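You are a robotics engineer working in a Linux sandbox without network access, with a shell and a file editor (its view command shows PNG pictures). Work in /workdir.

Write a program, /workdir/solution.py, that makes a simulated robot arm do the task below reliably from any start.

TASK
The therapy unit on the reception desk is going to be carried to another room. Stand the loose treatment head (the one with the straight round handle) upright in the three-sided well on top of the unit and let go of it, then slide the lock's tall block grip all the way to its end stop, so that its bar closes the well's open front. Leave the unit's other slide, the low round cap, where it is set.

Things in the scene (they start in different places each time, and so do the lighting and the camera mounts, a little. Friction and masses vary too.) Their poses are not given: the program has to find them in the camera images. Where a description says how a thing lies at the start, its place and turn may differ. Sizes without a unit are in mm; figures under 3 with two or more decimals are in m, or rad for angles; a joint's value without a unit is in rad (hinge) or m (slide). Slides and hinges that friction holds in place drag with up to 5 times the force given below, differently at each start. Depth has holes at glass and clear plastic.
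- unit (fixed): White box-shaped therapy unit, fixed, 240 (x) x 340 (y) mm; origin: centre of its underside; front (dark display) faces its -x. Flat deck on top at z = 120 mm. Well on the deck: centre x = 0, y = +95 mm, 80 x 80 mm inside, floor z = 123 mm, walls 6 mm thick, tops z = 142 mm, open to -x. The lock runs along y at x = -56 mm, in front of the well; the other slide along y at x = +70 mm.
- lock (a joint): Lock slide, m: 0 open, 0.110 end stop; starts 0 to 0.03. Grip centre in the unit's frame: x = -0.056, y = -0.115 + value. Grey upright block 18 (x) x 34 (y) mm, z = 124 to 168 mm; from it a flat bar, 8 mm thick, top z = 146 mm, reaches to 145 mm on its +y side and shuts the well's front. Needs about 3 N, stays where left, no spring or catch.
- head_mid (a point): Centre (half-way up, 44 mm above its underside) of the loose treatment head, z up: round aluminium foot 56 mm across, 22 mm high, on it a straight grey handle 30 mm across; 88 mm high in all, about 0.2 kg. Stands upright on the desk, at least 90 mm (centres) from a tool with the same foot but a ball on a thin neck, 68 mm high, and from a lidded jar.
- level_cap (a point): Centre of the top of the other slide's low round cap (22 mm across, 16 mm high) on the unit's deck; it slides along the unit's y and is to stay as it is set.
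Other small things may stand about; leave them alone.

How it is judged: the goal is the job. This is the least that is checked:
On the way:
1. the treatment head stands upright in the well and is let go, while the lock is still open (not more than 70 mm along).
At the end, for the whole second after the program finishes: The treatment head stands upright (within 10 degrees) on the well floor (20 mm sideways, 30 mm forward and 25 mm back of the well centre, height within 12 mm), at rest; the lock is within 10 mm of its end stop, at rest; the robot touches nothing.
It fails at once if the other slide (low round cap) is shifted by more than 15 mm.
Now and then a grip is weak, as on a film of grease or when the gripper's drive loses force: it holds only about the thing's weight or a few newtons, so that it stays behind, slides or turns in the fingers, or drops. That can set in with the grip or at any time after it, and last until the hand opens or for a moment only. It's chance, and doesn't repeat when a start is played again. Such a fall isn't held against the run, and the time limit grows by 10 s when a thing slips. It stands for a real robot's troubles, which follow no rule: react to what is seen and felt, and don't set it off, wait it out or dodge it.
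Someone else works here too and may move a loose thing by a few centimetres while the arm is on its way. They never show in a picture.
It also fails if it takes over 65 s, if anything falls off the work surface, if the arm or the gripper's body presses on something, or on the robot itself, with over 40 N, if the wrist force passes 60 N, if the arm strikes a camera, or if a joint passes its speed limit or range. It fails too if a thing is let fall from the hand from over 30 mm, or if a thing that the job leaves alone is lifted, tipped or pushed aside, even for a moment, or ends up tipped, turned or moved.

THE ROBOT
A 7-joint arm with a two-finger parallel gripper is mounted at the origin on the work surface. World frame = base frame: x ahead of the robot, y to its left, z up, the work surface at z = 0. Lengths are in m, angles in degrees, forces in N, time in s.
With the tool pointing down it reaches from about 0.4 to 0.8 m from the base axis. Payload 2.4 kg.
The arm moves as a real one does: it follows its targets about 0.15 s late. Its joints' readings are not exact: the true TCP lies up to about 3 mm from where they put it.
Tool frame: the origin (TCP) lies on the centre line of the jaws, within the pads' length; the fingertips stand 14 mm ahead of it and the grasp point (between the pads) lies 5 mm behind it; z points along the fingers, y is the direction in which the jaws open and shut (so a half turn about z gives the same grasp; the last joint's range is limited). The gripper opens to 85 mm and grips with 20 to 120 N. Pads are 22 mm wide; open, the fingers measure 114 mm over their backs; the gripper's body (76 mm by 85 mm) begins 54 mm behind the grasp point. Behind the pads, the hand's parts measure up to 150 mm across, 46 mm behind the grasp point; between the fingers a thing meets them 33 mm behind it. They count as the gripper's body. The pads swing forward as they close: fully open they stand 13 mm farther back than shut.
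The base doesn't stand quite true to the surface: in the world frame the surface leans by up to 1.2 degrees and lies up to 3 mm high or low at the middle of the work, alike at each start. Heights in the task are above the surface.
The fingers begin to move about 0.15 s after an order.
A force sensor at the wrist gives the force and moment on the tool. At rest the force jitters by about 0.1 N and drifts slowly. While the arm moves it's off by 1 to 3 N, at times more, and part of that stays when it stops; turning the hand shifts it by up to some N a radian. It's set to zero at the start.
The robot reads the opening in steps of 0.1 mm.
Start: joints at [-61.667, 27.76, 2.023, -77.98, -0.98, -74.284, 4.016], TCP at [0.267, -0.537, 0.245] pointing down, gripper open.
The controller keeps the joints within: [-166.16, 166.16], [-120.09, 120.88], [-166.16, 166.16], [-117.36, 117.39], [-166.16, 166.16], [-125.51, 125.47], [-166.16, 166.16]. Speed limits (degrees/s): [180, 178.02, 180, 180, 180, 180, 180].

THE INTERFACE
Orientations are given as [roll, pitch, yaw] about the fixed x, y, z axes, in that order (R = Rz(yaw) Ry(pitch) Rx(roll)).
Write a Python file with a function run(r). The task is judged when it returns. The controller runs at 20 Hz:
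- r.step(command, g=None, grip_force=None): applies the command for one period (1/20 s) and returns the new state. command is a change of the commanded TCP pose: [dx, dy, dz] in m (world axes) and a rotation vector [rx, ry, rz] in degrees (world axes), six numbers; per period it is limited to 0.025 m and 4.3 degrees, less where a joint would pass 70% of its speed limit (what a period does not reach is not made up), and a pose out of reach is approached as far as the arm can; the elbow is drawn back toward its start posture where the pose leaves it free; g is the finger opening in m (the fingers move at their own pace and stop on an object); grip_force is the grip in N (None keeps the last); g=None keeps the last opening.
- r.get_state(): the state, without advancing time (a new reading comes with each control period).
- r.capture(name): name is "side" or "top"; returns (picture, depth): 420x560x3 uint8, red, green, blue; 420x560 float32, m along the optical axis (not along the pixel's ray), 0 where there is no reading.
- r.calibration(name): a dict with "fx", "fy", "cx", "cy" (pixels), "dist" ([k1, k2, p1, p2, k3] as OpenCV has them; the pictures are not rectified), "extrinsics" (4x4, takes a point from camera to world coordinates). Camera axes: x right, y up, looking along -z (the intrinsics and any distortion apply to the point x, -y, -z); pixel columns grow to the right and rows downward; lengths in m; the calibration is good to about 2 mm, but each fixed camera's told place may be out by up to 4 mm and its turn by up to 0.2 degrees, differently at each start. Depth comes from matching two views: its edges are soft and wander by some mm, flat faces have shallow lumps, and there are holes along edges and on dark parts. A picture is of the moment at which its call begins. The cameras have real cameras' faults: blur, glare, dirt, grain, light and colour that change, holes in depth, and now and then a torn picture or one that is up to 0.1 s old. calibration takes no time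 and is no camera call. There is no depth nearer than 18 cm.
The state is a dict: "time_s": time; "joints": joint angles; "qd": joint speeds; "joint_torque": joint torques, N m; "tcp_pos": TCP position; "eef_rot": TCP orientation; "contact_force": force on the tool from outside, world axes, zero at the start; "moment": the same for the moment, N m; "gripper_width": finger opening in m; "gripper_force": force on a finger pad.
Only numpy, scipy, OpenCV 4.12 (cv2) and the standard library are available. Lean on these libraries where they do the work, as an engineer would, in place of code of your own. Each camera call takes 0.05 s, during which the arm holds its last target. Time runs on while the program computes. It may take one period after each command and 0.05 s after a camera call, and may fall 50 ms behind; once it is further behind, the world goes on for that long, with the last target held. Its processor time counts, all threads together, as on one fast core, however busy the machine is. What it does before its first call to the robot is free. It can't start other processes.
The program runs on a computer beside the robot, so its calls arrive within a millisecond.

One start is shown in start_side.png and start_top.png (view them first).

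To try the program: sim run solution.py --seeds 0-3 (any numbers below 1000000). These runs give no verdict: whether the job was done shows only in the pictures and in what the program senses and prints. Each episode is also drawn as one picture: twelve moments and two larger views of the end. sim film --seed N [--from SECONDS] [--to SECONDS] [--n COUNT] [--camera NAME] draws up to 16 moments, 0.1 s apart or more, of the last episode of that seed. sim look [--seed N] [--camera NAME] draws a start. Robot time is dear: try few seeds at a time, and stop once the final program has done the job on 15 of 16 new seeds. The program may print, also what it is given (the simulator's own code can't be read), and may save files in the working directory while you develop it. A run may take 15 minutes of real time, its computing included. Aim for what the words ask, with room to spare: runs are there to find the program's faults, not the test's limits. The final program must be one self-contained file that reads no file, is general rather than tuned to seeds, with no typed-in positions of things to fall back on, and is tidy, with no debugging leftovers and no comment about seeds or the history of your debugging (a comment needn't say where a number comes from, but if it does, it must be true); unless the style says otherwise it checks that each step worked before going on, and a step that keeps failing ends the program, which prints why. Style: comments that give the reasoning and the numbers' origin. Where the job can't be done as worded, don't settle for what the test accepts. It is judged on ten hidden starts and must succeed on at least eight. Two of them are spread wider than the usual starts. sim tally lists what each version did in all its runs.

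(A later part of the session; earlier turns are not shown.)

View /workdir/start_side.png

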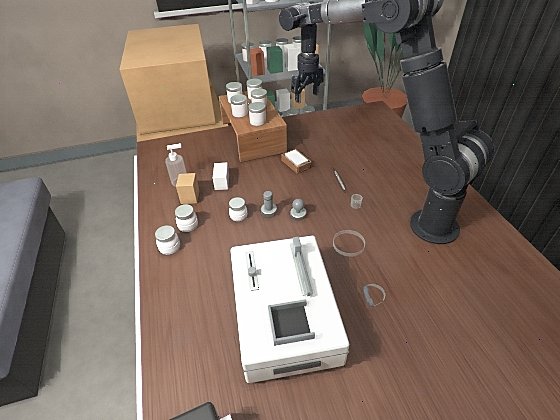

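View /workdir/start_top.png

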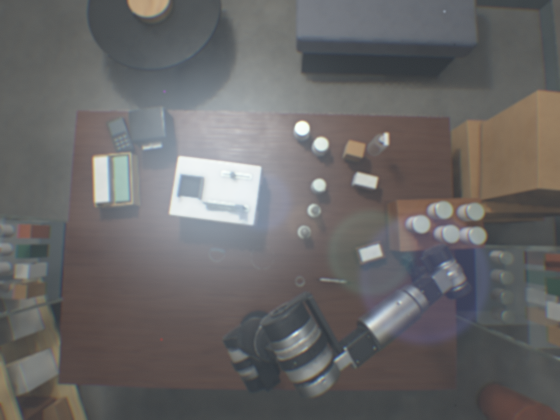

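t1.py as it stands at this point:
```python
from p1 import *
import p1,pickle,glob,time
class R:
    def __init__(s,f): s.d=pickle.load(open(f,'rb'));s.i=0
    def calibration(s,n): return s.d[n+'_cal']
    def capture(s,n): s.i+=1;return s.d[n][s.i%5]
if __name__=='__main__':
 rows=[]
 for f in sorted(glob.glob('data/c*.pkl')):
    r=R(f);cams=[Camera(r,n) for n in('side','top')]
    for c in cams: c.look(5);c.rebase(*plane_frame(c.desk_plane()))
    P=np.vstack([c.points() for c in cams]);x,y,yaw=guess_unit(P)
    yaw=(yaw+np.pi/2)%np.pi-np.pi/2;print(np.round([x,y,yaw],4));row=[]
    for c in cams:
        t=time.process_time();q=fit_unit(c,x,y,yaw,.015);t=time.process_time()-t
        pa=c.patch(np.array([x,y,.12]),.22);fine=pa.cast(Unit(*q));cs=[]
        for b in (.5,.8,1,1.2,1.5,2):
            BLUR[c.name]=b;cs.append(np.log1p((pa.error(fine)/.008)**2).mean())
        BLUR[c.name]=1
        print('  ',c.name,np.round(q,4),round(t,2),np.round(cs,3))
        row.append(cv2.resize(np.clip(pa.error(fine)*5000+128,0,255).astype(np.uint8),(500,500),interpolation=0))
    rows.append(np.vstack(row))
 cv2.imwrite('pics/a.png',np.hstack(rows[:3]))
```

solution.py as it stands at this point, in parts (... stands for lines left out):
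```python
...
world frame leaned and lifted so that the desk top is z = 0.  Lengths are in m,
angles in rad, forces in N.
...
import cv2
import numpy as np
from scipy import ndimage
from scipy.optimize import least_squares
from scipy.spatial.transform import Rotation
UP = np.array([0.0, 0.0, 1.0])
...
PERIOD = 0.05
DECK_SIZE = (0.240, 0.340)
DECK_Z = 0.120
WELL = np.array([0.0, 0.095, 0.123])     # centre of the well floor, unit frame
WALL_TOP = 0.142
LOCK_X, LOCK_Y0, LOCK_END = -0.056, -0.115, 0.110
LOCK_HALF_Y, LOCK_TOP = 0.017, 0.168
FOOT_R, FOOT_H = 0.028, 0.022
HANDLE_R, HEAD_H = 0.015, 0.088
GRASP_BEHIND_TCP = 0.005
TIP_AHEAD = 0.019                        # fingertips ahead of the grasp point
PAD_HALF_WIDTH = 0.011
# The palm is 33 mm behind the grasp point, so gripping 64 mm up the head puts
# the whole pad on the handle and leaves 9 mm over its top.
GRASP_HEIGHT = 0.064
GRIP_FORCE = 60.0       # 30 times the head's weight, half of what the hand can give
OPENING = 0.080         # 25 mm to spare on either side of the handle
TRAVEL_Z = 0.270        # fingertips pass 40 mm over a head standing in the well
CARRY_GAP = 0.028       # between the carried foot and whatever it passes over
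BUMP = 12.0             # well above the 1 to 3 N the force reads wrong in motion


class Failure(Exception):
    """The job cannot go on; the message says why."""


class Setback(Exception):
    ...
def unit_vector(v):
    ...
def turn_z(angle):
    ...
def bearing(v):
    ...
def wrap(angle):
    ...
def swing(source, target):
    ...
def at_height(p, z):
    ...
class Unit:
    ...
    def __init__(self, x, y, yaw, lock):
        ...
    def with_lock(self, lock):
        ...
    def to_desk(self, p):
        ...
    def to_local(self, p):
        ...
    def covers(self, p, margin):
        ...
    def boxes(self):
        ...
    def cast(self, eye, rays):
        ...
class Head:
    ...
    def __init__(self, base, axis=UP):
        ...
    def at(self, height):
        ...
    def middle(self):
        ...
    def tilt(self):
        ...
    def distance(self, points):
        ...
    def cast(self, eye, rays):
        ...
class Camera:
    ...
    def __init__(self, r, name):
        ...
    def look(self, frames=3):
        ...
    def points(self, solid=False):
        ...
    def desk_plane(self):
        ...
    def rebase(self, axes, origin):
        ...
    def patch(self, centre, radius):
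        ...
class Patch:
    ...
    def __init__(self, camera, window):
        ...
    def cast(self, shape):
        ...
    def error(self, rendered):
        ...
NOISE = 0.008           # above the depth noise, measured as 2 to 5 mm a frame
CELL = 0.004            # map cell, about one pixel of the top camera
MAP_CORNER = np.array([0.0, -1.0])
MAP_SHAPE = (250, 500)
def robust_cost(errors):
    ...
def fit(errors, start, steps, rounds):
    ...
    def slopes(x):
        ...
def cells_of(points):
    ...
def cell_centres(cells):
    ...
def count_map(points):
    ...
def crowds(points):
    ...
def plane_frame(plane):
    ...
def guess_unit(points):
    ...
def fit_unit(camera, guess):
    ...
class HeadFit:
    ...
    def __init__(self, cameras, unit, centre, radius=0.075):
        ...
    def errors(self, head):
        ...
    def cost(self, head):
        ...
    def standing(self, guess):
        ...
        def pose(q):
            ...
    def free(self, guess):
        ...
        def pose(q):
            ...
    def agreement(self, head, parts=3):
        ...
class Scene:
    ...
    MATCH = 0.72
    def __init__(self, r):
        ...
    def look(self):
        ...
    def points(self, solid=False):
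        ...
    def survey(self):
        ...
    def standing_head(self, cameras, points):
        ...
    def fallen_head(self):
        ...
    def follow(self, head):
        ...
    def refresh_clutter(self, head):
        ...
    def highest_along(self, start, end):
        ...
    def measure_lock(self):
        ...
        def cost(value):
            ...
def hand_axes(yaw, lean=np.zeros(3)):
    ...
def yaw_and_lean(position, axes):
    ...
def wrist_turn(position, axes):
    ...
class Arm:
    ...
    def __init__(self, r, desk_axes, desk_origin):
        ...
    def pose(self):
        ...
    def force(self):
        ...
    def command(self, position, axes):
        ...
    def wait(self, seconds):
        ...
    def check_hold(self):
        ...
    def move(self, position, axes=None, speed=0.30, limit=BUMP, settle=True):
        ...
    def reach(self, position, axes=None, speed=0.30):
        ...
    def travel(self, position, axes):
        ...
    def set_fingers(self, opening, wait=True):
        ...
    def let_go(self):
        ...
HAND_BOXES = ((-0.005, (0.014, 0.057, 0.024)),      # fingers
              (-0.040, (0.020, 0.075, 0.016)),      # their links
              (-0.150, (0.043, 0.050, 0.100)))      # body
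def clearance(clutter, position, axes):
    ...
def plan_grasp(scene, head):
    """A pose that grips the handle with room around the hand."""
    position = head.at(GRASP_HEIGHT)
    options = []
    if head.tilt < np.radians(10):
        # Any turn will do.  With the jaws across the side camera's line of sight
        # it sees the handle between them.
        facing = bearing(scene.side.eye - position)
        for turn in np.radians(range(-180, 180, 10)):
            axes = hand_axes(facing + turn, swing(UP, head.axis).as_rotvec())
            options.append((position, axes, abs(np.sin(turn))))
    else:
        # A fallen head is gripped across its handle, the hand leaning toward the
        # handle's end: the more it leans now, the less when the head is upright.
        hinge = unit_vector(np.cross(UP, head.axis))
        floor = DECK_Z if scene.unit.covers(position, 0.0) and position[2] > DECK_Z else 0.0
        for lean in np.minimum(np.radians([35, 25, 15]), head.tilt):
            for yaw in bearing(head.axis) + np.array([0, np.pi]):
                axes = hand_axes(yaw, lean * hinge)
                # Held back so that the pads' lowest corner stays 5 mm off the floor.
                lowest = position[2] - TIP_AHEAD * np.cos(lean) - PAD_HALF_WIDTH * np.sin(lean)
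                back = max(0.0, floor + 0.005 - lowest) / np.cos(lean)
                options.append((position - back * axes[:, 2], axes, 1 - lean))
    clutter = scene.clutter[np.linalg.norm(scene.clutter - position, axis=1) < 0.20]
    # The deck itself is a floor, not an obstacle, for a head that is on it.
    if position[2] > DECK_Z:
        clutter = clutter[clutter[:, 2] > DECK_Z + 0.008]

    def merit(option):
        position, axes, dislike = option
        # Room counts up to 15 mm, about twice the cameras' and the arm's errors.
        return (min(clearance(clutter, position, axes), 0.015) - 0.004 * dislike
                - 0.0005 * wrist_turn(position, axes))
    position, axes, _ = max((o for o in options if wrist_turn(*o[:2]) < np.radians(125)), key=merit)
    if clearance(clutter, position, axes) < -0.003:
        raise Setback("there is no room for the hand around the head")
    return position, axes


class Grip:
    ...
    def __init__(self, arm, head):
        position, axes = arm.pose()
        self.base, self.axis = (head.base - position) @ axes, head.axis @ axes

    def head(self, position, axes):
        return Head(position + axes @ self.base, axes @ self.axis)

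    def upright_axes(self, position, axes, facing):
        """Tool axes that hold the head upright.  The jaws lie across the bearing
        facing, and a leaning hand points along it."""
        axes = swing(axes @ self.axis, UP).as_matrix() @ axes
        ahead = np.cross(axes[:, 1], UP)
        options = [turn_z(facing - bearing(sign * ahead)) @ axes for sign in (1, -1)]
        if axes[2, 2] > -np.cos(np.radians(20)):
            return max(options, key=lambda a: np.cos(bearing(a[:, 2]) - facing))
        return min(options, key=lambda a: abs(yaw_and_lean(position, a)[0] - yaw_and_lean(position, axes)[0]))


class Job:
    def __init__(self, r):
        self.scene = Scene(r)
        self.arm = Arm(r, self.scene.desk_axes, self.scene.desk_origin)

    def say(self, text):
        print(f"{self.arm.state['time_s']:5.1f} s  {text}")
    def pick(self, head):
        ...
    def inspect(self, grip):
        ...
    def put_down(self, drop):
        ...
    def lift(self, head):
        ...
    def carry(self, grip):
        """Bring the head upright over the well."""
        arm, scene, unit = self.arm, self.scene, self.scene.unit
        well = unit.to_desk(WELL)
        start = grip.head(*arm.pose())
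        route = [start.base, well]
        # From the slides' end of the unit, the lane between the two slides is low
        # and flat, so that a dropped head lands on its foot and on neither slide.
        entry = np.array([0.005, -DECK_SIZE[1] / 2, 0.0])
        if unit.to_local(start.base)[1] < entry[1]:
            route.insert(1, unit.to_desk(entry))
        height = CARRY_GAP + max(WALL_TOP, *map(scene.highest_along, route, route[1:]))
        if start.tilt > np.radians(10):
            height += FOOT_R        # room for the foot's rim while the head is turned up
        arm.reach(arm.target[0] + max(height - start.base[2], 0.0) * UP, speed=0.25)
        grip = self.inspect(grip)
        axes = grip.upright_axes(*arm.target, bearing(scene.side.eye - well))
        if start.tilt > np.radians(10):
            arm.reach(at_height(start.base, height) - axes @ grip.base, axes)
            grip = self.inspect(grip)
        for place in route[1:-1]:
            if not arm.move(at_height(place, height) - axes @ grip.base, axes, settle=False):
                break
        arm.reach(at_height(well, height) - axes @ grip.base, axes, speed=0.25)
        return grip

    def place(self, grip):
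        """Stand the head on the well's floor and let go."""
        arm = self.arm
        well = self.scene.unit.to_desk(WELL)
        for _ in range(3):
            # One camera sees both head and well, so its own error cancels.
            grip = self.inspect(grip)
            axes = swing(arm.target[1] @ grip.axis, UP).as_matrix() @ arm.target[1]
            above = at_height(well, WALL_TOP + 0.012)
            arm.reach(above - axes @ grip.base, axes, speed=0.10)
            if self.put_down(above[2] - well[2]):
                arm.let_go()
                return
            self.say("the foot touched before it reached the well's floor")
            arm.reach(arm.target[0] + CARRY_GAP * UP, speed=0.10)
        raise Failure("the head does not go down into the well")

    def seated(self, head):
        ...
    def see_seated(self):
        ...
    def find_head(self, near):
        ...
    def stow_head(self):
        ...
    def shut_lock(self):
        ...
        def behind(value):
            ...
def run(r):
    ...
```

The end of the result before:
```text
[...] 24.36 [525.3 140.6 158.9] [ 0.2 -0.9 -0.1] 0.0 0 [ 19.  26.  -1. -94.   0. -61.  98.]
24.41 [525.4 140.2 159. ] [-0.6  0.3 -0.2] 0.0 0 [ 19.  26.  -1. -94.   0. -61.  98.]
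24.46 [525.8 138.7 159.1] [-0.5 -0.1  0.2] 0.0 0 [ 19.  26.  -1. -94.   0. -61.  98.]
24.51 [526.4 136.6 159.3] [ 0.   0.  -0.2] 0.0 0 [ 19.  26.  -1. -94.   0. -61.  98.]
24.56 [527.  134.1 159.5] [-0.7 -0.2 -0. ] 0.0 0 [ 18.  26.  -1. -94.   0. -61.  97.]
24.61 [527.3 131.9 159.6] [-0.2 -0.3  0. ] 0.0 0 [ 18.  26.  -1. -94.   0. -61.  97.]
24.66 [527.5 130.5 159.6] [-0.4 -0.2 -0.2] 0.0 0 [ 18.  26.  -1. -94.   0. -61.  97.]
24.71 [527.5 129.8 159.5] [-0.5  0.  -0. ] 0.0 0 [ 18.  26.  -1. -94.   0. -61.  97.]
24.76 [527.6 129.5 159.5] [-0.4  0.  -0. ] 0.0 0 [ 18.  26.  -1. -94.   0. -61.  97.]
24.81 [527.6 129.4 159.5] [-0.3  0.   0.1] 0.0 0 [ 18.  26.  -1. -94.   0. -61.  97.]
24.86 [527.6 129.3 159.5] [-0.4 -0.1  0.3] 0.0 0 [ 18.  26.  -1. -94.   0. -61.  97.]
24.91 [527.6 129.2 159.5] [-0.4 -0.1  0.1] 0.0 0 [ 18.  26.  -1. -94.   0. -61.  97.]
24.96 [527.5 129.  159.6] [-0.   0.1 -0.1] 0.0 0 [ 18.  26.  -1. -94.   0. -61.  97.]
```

```bash
cd /workdir; python3 - <<'E'
s=open('solution.py').read()
a=s.index('    def upright_axes');b=s.index('class Job:')
s=s[:a]+'''    def upright_axes(self, axes, place, facing):
        """Tool axes that hold the head upright at a place, with the jaws across the
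        bearing facing.  A leaning hand must point that way; one that points down
        takes the nearer of its two turns."""
        axes = swing(axes @ self.axis, UP).as_matrix() @ axes
        yaw = yaw_and_lean(place, axes)[0]
        if axes[2, 2] > -np.cos(np.radians(20)):
            turn = wrap(facing - bearing(axes[:, 2]))
        else:
            turn = wrap(2 * (facing - yaw)) / 2
        goal = np.clip(wrap(yaw + turn - bearing(place)), -WRIST_ROOM, WRIST_ROOM) + bearing(place)
        return turn_z(goal - yaw) @ axes


'''+s[b:]
a=s.index("        arm.reach(arm.target[0] + max(height - start.base[2]");b=s.index("    def place(self")
s=s[:a]+'''        axes = arm.target[1]
        stops = [start.base] * (2 if start.tilt > np.radians(10) else 1) + route[1:]
        # Straight up first.  The head is measured at every stop, so that each leg
        # allows for any sliding so far.
        for stop in stops:
            for _ in range(3):
                if arm.move(at_height(stop, height) - axes @ grip.base, axes, speed=0.25):
                    break
                self.say("the head bumped into something")
                height += 0.015
                arm.reach(arm.target[0] + 0.020 * UP, speed=0.10)
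                grip = self.inspect(grip)
            else:
                raise Failure("the way to the well is blocked")
            grip = self.inspect(grip)
            axes = grip.upright_axes(arm.target[1], well, bearing(scene.side.eye - well))
        return grip

'''+s[b:]
s=s.replace('''            # One camera sees both head and well, so its own error cancels.
            grip = self.inspect(grip)
            axes''','''            # The side camera measured both head and well, so its own error cancels.
            axes''')
s=s.replace('''            arm.reach(arm.target[0] + CARRY_GAP * UP, speed=0.10)
''','''            arm.reach(arm.target[0] + CARRY_GAP * UP, speed=0.10)
            grip = self.inspect(grip)
''')
s=s.replace('''BUMP = 12.0 ''','''WRIST_ROOM = np.radians(120)    # of the last joint's 166, as the elbow's drift adds to it
BUMP = 12.0 ''').replace("< np.radians(125))","< WRIST_ROOM)")
open('solution.py','w').write(s)
E
python3 mk.py; sim run dev.py --seeds 10-17
```

```text
seed 10: ran (27.18 s, 0.58 s of it while the program computed)
  peaks (forces smoothed over 0.04 s; joint_speed as a share of its limit): {'wrist_N': 24.79, 'joint_speed': 0.34}
  printed:
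       [1.0] survey unit [606.6, 105.7] -8 12.6 head ([497.3, -233.9, 0.0], array([0., 0., 1.]), np.float64(0.97))
       [4.1] follow [497.3, -233.9, 0.0] -> ([-0.2, 0.2, 0.0], np.float64(1.0))
       [7.8] grip [-0.4, 0.1, 64.4] -> [3.8, 0.2, 61.1] [ 0. -0. -1.] w 28.7 f 59
       [9.2] grip [3.8, 0.2, 61.1] -> [3.8, 2.2, 62.5] [ 0. -0. -1.] w 28.7 f 59
       [10.8] grip [3.8, 2.2, 62.5] -> [3.1, 0.9, 62.6] [ 0. -0. -1.] w 28.7 f 59
       [12.7] grip [3.1, 0.9, 62.6] -> [4.6, 3.4, 60.9] [ 0. -0. -1.] w 28.7 f 59
       [14.9] guard {'speed': 0.012, 'limit': 4.0} hit left [-0.1, 0.3, -7.6] F [0.8 1.7 4.4]
       [16.6] follow [619.7, 199.8, 123.0] -> ([1.3, 1.6, 0.0], np.float64(0.99))
     16.5 s  the head stands in the well
       [23.8] guard {'speed': 0.012, 'limit': 15.0} hit left [2.0, 15.8, 0.1] F [-1.2 -3.6  3.3]
     25.5 s  the lock is seen at 110 of 110 mm
       [25.8] follow [619.7, 199.8, 123.0] -> ([1.5, 1.2, 0.0], np.float64(0.98))
     25.5 s  done
    data/r738024.pkl jmax [ 62.  38.   8.  97.   5.  80. 126.]
seed 11: ran (26.97 s, 0.62 s of it while the program computed)
  peaks (forces smoothed over 0.04 s; joint_speed as a share of its limit): {'wrist_N': 19.88, 'joint_speed': 0.33}
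  printed:
       [1.0] survey unit [547.9, 133.7] -11 25.9 head ([521.1, -227.9, 0.0], array([0., 0., 1.]), np.float64(0.97))
       [4.2] follow [521.1, -227.9, 0.0] -> ([-0.6, 0.1, 0.0], np.float64(0.98))
       [7.8] grip [-0.4, 0.1, 64.4] -> [2.3, 0.4, 62.4] [ 0. -0. -1.] w 28.7 f 59
       [9.2] grip [2.3, 0.4, 62.4] -> [1.7, 1.4, 63.2] [ 0. -0. -1.] w 28.7 f 59
       [10.8] grip [1.7, 1.4, 63.2] -> [1.5, 1.5, 62.3] [ 0. -0. -1.] w 28.7 f 59
       [12.7] grip [1.5, 1.5, 62.3] -> [1.0, 2.1, 62.5] [ 0. -0. -1.] w 28.7 f 59
       [15.0] guard {'speed': 0.012, 'limit': 4.0} hit left [-0.1, 0.3, -6.8] F [0.7 1.4 3.3]
       [16.8] follow [565.4, 227.1, 123.0] -> ([0.3, -0.2, -0.0], np.float64(1.0))
     16.6 s  the head stands in the well
       [23.6] guard {'speed': 0.012, 'limit': 15.0} hit left [1.7, 11.7, -0.0] F [-1.7 -8.   0.4]
     25.3 s  the lock is seen at 110 of 110 mm
       [25.6] follow [565.4, 227.1, 123.0] -> ([0.2, -0.4, -0.0], np.float64(0.99))
     25.3 s  done
    data/r729059.pkl jmax [ 62.  36.   8. 105.   4.  77. 126.]
seed 12: ran (27.38 s, 0.58 s of it while the program computed)
  peaks (forces smoothed over 0.04 s; joint_speed as a share of its limit): {'wrist_N': 22.85, 'joint_speed': 0.34}
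  printed:
       [1.0] survey unit [558.1, 185.2] -7 26.8 head ([501.2, -316.5, 0.0], array([0., 0., 1.]), np.float64(0.98))
       [3.9] follow [501.2, -316.5, 0.0] -> ([0.3, -2.6, 0.0], np.float64(1.0))
       [7.6] grip [-0.7, 0.4, 64.7] -> [1.8, -1.8, 65.7] [ 0. -0. -1.] w 28.7 f 59
       [9.0] grip [1.8, -1.8, 65.7] -> [1.3, -2.0, 65.0] [ 0. -0. -1.] w 28.7 f 59
       [11.2] grip [1.3, -2.0, 65.0] -> [-0.4, -0.5, 64.2] [ 0. -0. -1.] w 28.7 f 59
       [13.1] grip [-0.4, -0.5, 64.2] -> [-2.2, 2.6, 63.0] [ 0. -0. -1.] w 28.7 f 59
       [15.4] guard {'speed': 0.012, 'limit': 4.0} hit left [-0.1, 0.3, -6.3] F [0.5 1.5 2.7]
       [17.2] follow [570.1, 279.5, 123.0] -> ([0.5, -0.8, 0.0], np.float64(1.0))
     17.0 s  the head stands in the well
       [24.0] guard {'speed': 0.012, 'limit': 15.0} hit left [1.5, 14.3, 0.2] F [-1.7 -5.9  2.5]
     25.7 s  the lock is seen at 111 of 110 mm
       [26.0] follow [570.1, 279.5, 123.0] -> ([0.7, -0.6, 0.0], np.float64(0.99))
     25.7 s  done
    data/r706764.pkl jmax [ 62.  39.  10. 102.   5.  78. 127.]
seed 13: ran (28.69 s, 0.59 s of it while the program computed)
  peaks (forces smoothed over 0.04 s; joint_speed as a share of its limit): {'wrist_N': 23.3, 'joint_speed': 0.34}; upsets: ['head was moved 32 mm at 2.4 s']
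  printed:
       [1.0] survey unit [603.5, 174.6] -5 29.4 head ([483.3, -226.9, 0.0], array([0., 0., 1.]), np.float64(0.87))
       [4.1] follow [483.3, -226.9, 0.0] -> ([-16.4, -27.0, 0.0], np.float64(0.92))
      4.0 s  the head has moved by 32 mm
       [5.3] follow [466.9, -253.9, 0.0] -> ([0.3, -2.0, 0.0], np.float64(0.96))
       [8.9] grip [-0.5, 0.1, 64.4] -> [-0.1, -3.0, 67.0] [ 0. -0. -1.] w 28.7 f 59
       [10.4] grip [-0.1, -3.0, 67.0] -> [1.3, -3.0, 61.2] [ 0. -0. -1.] w 28.7 f 59
       [12.4] grip [1.3, -3.0, 61.2] -> [-0.5, -2.9, 63.1] [ 0. -0. -1.] w 28.7 f 59
       [14.3] grip [-0.5, -2.9, 63.1] -> [-0.2, -0.1, 63.0] [ 0. -0. -1.] w 28.7 f 59
       [16.6] guard {'speed': 0.012, 'limit': 4.0} hit left [-0.1, 0.3, -5.7] F [0.8 1.9 4.5]
       [18.4] follow [612.6, 269.1, 123.0] -> ([0.4, 1.1, 0.0], np.float64(0.94))
     18.2 s  the head stands in the well
       [25.3] guard {'speed': 0.012, 'limit': 15.0} hit left [1.3, 14.1, 0.1] F [-1.1 -3.9  2.1]
     27.0 s  the lock is seen at 110 of 110 mm
       [27.3] follow [612.6, 269.1, 123.0] -> ([1.1, 0.9, 0.0], np.float64(0.91))
     27.0 s  done
    data/r710820.pkl jmax [ 62.  39.   9. 101.   5.  82. 126.]
seed 14: ran (27.64 s, 0.54 s of it while the program computed)
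  peaks (forces smoothed over 0.04 s; joint_speed as a share of its limit): {'wrist_N': 25.75, 'joint_speed': 0.39}
  printed:
       [1.0] survey unit [597.0, 120.5] 8 4.7 head ([426.7, -265.6, 0.0], array([0., 0., 1.]), np.float64(0.94))
       [3.9] follow [426.7, -265.6, 0.0] -> ([0.5, 1.6, 0.0], np.float64(0.89))
       [7.5] grip [-0.3, -0.1, 64.3] -> [5.6, -0.2, 62.1] [ 0.  0. -1.] w 28.7 f 59
       [8.9] grip [5.6, -0.2, 62.1] -> [5.6, 0.0, 62.0] [ 0.  0. -1.] w 28.7 f 59
       [10.9] grip [5.6, 0.0, 62.0] -> [4.1, 1.3, 61.7] [ 0.  0. -1.] w 28.7 f 59
       [12.8] grip [4.1, 1.3, 61.7] -> [6.2, 3.2, 64.3] [ 0.  0. -1.] w 28.7 f 59
       [15.2] guard {'speed': 0.012, 'limit': 4.0} hit left [-0.1, 0.4, -5.5] F [0.8 1.5 3.4]
       [17.0] follow [583.0, 214.4, 123.0] -> ([0.9, 1.6, 0.0], np.float64(0.99))
     16.8 s  the head stands in the well
       [24.3] guard {'speed': 0.012, 'limit': 15.0} hit left [-2.1, 14.4, -0.1] F [ 2.4 -2.  -1.1]
     26.0 s  the lock is seen at 110 of 110 mm
       [26.3] follow [583.0, 214.4, 123.0] -> ([0.8, 1.9, 0.0], np.float64(1.0))
     26.0 s  done
    data/r714390.pkl jmax [ 62.  34.   8. 105.   4.  78. 126.]
seed 15: ran (27.86 s, 0.66 s of it while the program computed)
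  peaks (forces smoothed over 0.04 s; joint_speed as a share of its limit): {'wrist_N': 27.17, 'joint_speed': 0.47}
  printed:
       [1.0] survey unit [586.3, 171.9] -10 7.1 head ([402.8, -389.0, 0.0], array([0., 0., 1.]), np.float64(0.9))
       [3.5] follow [402.8, -389.0, 0.0] -> ([-0.6, 0.4, 0.0], np.float64(0.98))
       [7.2] grip [-0.5, 0.5, 64.4] -> [2.4, 3.8, 64.2] [ 0. -0. -1.] w 28.7 f 59
       [8.6] grip [2.4, 3.8, 64.2] -> [0.0, 0.8, 63.2] [ 0. -0. -1.] w 28.7 f 59
       [11.1] grip [0.0, 0.8, 63.2] -> [1.8, 2.1, 63.5] [ 0. -0. -1.] w 28.7 f 59
       [13.0] grip [1.8, 2.1, 63.5] -> [0.8, 3.8, 62.4] [ 0. -0. -1.] w 28.7 f 59
       [15.3] guard {'speed': 0.012, 'limit': 4.0} hit left [-0.1, 0.3, -7.0] F [1.1 0.6 2.6]
       [17.1] follow [603.5, 265.3, 123.0] -> ([0.6, 0.7, 0.0], np.float64(1.0))
     17.0 s  the head stands in the well
       [24.5] guard {'speed': 0.012, 'limit': 15.0} hit left [2.5, 14.9, 0.1] F [-1.7 -6.   2.8]
     26.2 s  the lock is seen at 111 of 110 mm
       [26.5] follow [603.5, 265.3, 123.0] -> ([0.3, 0.6, 0.0], np.float64(0.99))
     26.2 s  done
    data/r717882.pkl jmax [ 62.  38.  11.  99.   7.  81. 127.]
seed 16: ran (28.52 s, 0.62 s of it while the program computed)
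  peaks (forces smoothed over 0.04 s; joint_speed as a share of its limit): {'wrist_N': 21.61, 'joint_speed': 0.29}; upsets: ['head was moved 20 mm at 2.8 s']
  printed:
       [0.9] survey unit [578.9, 123.8] -3 14.3 head ([563.8, -123.4, 0.0], array([0., 0., 1.]), np.float64(0.89))
       [4.5] follow [563.8, -123.4, 0.0] -> ([19.7, -2.2, 0.0], np.float64(0.73))
      4.3 s  the head has moved by 20 mm
       [5.5] follow [583.5, -125.5, 0.0] -> ([-0.1, -1.1, 0.0], np.float64(0.9))
      9.2 s  the head is not seen clearly in the hand
       [9.2] grip [-0.4, -0.1, 64.3] -> [-0.4, -0.1, 64.3] [ 0.  0. -1.] w 28.9 f 50
       [10.7] grip [-0.4, -0.1, 64.3] -> [1.2, -0.0, 63.5] [ 0.  0. -1.] w 28.9 f 50
       [11.8] grip [1.2, -0.0, 63.5] -> [1.5, 0.0, 63.1] [ 0.  0. -1.] w 28.9 f 50
       [13.7] grip [1.5, 0.0, 63.1] -> [2.2, 3.4, 63.0] [ 0.  0. -1.] w 28.9 f 50
       [16.0] guard {'speed': 0.012, 'limit': 4.0} hit left [-0.2, 0.4, -6.5] F [-0.5  1.3  2.2]
       [17.8] follow [584.4, 218.6, 123.0] -> ([0.7, -0.1, 0.0], np.float64(1.0))
     17.6 s  the head stands in the well
       [25.2] guard {'speed': 0.012, 'limit': 15.0} hit left [-0.0, 9.9, -0.3] F [-1.  -4.9  3.5]
     26.9 s  the lock is seen at 109 of 110 mm
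       [27.2] follow [584.4, 218.6, 123.0] -> ([0.5, 0.6, 0.0], np.float64(1.0))
     26.9 s  done
    data/r739828.pkl jmax [ 62.  39.   7.  98.   4.  78. 126.]
seed 17: ran (27.71 s, 0.56 s of it while the program computed)
  peaks (forces smoothed over 0.04 s; joint_speed as a share of its limit): {'wrist_N': 23.38, 'joint_speed': 0.28}
  printed:
       [1.1] survey unit [597.3, 99.3] -3 8.0 head ([584.3, -289.5, 0.0], array([0., 0., 1.]), np.float64(0.92))
       [4.3] follow [584.3, -289.5, 0.0] -> ([-0.7, 1.5, 0.0], np.float64(0.99))
       [7.9] grip [-0.6, 0.6, 64.7] -> [4.1, 2.7, 63.3] [ 0. -0. -1.] w 28.7 f 59
       [9.3] grip [4.1, 2.7, 63.3] -> [3.1, 2.5, 63.4] [ 0. -0. -1.] w 28.7 f 59
       [11.0] grip [3.1, 2.5, 63.4] -> [2.3, 1.5, 63.3] [ 0. -0. -1.] w 28.7 f 59
       [12.9] grip [2.3, 1.5, 63.3] -> [4.3, 4.4, 63.8] [ 0. -0. -1.] w 28.7 f 59
       [15.3] guard {'speed': 0.012, 'limit': 4.0} hit left [-0.2, 0.3, -5.7] F [1.4 1.4 2. ]
       [17.1] follow [602.3, 194.1, 123.0] -> ([0.7, 1.3, 0.0], np.float64(0.99))
     16.9 s  the head stands in the well
       [24.4] guard {'speed': 0.012, 'limit': 15.0} hit left [0.6, 15.0, 0.2] F [ 1.1 -4.   0.1]
     26.1 s  the lock is seen at 110 of 110 mm
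       [26.4] follow [602.3, 194.1, 123.0] -> ([1.0, 0.7, 0.0], np.float64(0.99))
     26.1 s  done
    data/r719281.pkl jmax [ 62.  44.   7.  95.   4.  81. 126.]
seed 10 drawn, picture: /workdir/pics/film_16_10.png
seed 11 drawn, picture: /workdir/pics/film_16_11.png
seed 12 drawn, picture: /workdir/pics/film_16_12.png
seed 13 drawn, picture: /workdir/pics/film_16_13.png
seed 14 drawn, picture: /workdir/pics/film_16_14.png
seed 15 drawn, picture: /workdir/pics/film_16_15.png
seed 16 drawn, picture: /workdir/pics/film_16_16.png
seed 17 drawn, picture: /workdir/pics/film_16_17.png
8 run
```

View /workdir/pics/film_16_16.png

```bash
cd /workdir; cat > t4.py <<'E'
from solution import *
import solution,pickle,glob,time,sys
from t1 import R
class R2:
    def __init__(s,f): s.d=pickle.load(open(f,'rb'));s.i=0
    def calibration(s,n): return s.d['cal'][n]
    def capture(s,n):
        c=s.d['caps'][s.i];s.i+=1;assert c[1]==n;return c[2]
def scores(s,cams):
    P=np.vstack([c.points() for c in cams]);P=P[~s.unit.covers(P,.015)];out=[]
    for xy in crowds(P[abs(P[:,2]-.083)<.011]):
        g=Head([*xy,0]);m=HeadFit(cams,s.unit,g.middle);h=m.standing(g);out.append((round(float(m.agreement(h)),2),np.round(h.base[:2]*1000).astype(int).tolist()))
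    return sorted(out,reverse=True)[:2]
if __name__=='__main__':
  for f in sorted(glob.glob('data/*.pkl')):
    s=Scene((R if 'data/c' in f else R2)(f));print(f[5:12],'both',scores(s,s.cameras),'top',scores(s,[s.top]),end=' ')
    if 'data/r' in f: s.side.look()
    print('side',scores(s,[s.side]))
E
python3 t4.py
```

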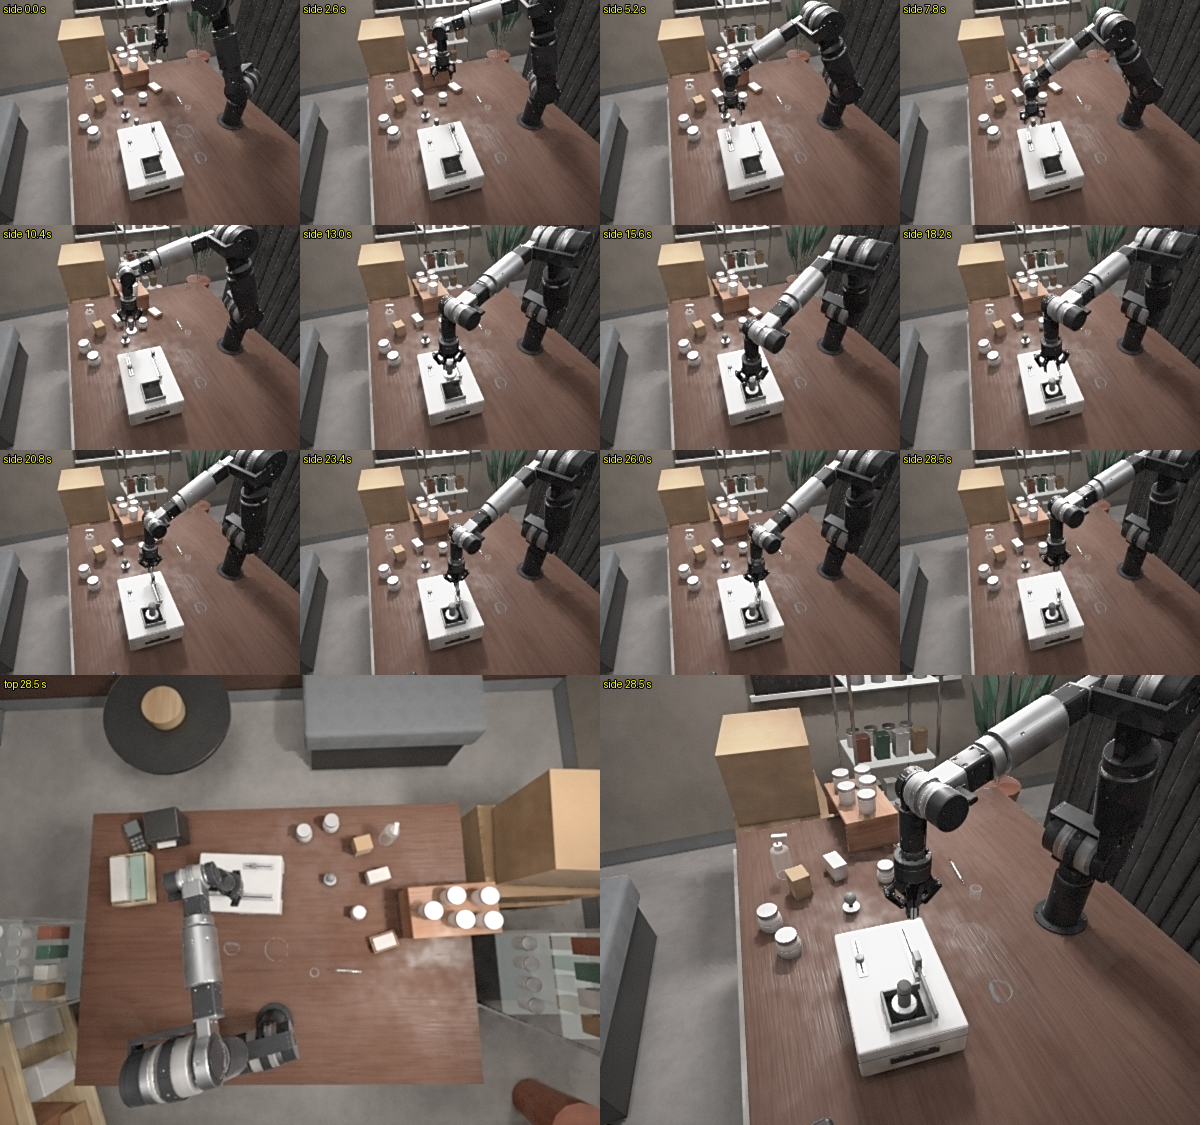

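```text
c179921 both [(0.97, [466, -227]), (0.57, [778, -366])] top [(0.93, [465, -226]), (0.41, [794, 414])] side [(1.0, [466, -227]), (0.69, [779, -367])]
c179921 both [(0.93, [435, -323]), (0.61, [823, -386])] top [(0.95, [435, -324]), (0.35, [500, -563])] side [(0.85, [436, -319]), (0.72, [517, -563])]
c179921 both [(0.96, [533, -305]), (0.67, [886, -289])] top [(0.86, [533, -307]), (0.42, [794, 397])] side [(1.0, [533, -305]), (0.75, [886, -289])]
c179921 both [(0.99, [629, -306]), (0.6, [782, -350])] top [(1.0, [629, -306]), (0.5, [801, 394])] side [(1.0, [629, -306]), (0.74, [365, -572])]
c179921 both [(0.93, [552, -202]), (0.6, [746, -392])] top [(0.92, [552, -203]), (0.47, [795, 395])] side [(0.92, [552, -201]), (0.76, [457, -568])]
c179921 both [(0.87, [401, -244]), (0.61, [762, -374])] top [(0.97, [398, -244]), (0.39, [797, 391])] side [(0.85, [402, -241]), (0.78, [761, -375])]
r706764 both [(0.98, [501, -317]), (0.64, [833, -370])] top [(0.97, [500, -315]), (0.35, [363, -568])] side [(1.0, [502, -319]), (0.95, [766, 421])]
r710820 both [(0.87, [483, -227]), (0.62, [831, -368])] top [(0.94, [485, -227]), (0.39, [371, -567])] side [(0.92, [467, -254]), (0.79, [830, -368])]
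r714390 both [(0.94, [427, -266]), (0.59, [759, -416])] top [(0.96, [428, -266]), (0.38, [831, -138])] side [(0.89, [427, -264]), (0.75, [763, -418])]
r717882 both [(0.9, [403, -389]), (0.58, [822, -374])] top [(0.94, [405, -390]), (0.31, [784, 431])] side [(0.98, [402, -389]), (0.78, [511, -563])]
r719281 both [(0.92, [584, -289]), (0.53, [783, -356])] top [(0.98, [586, -290]), (0.46, [798, -147])] side [(0.99, [584, -288]), (0.81, [468, -559])]
r722020 both [(0.94, [533, -306]), (0.66, [886, -289])] top [(0.75, [533, -306]), (0.35, [880, -297])] side [(0.97, [533, -305]), (0.75, [388, -566])]
r722773 both [(0.95, [466, -227]), (0.61, [775, -368])] top [(0.98, [465, -227]), (0.34, [844, 399])] side [(1.0, [465, -229]), (0.71, [780, -368])]
r729059 both [(0.97, [521, -228]), (0.58, [748, -386])] top [(0.97, [522, -228]), (0.38, [778, -134])] side [(0.98, [521, -228]), (0.66, [748, -387])]
r738024 both [(0.97, [497, -234]), (0.55, [795, -405])] top [(0.98, [498, -235]), (0.45, [795, 398])] side [(1.0, [497, -234]), (0.71, [800, -405])]
r739828 both [(0.89, [564, -123]), (0.62, [739, -374])] top [(0.92, [564, -123]), (0.33, [843, 394])] side [(0.76, [742, -374]), (0.73, [583, -126])]
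```

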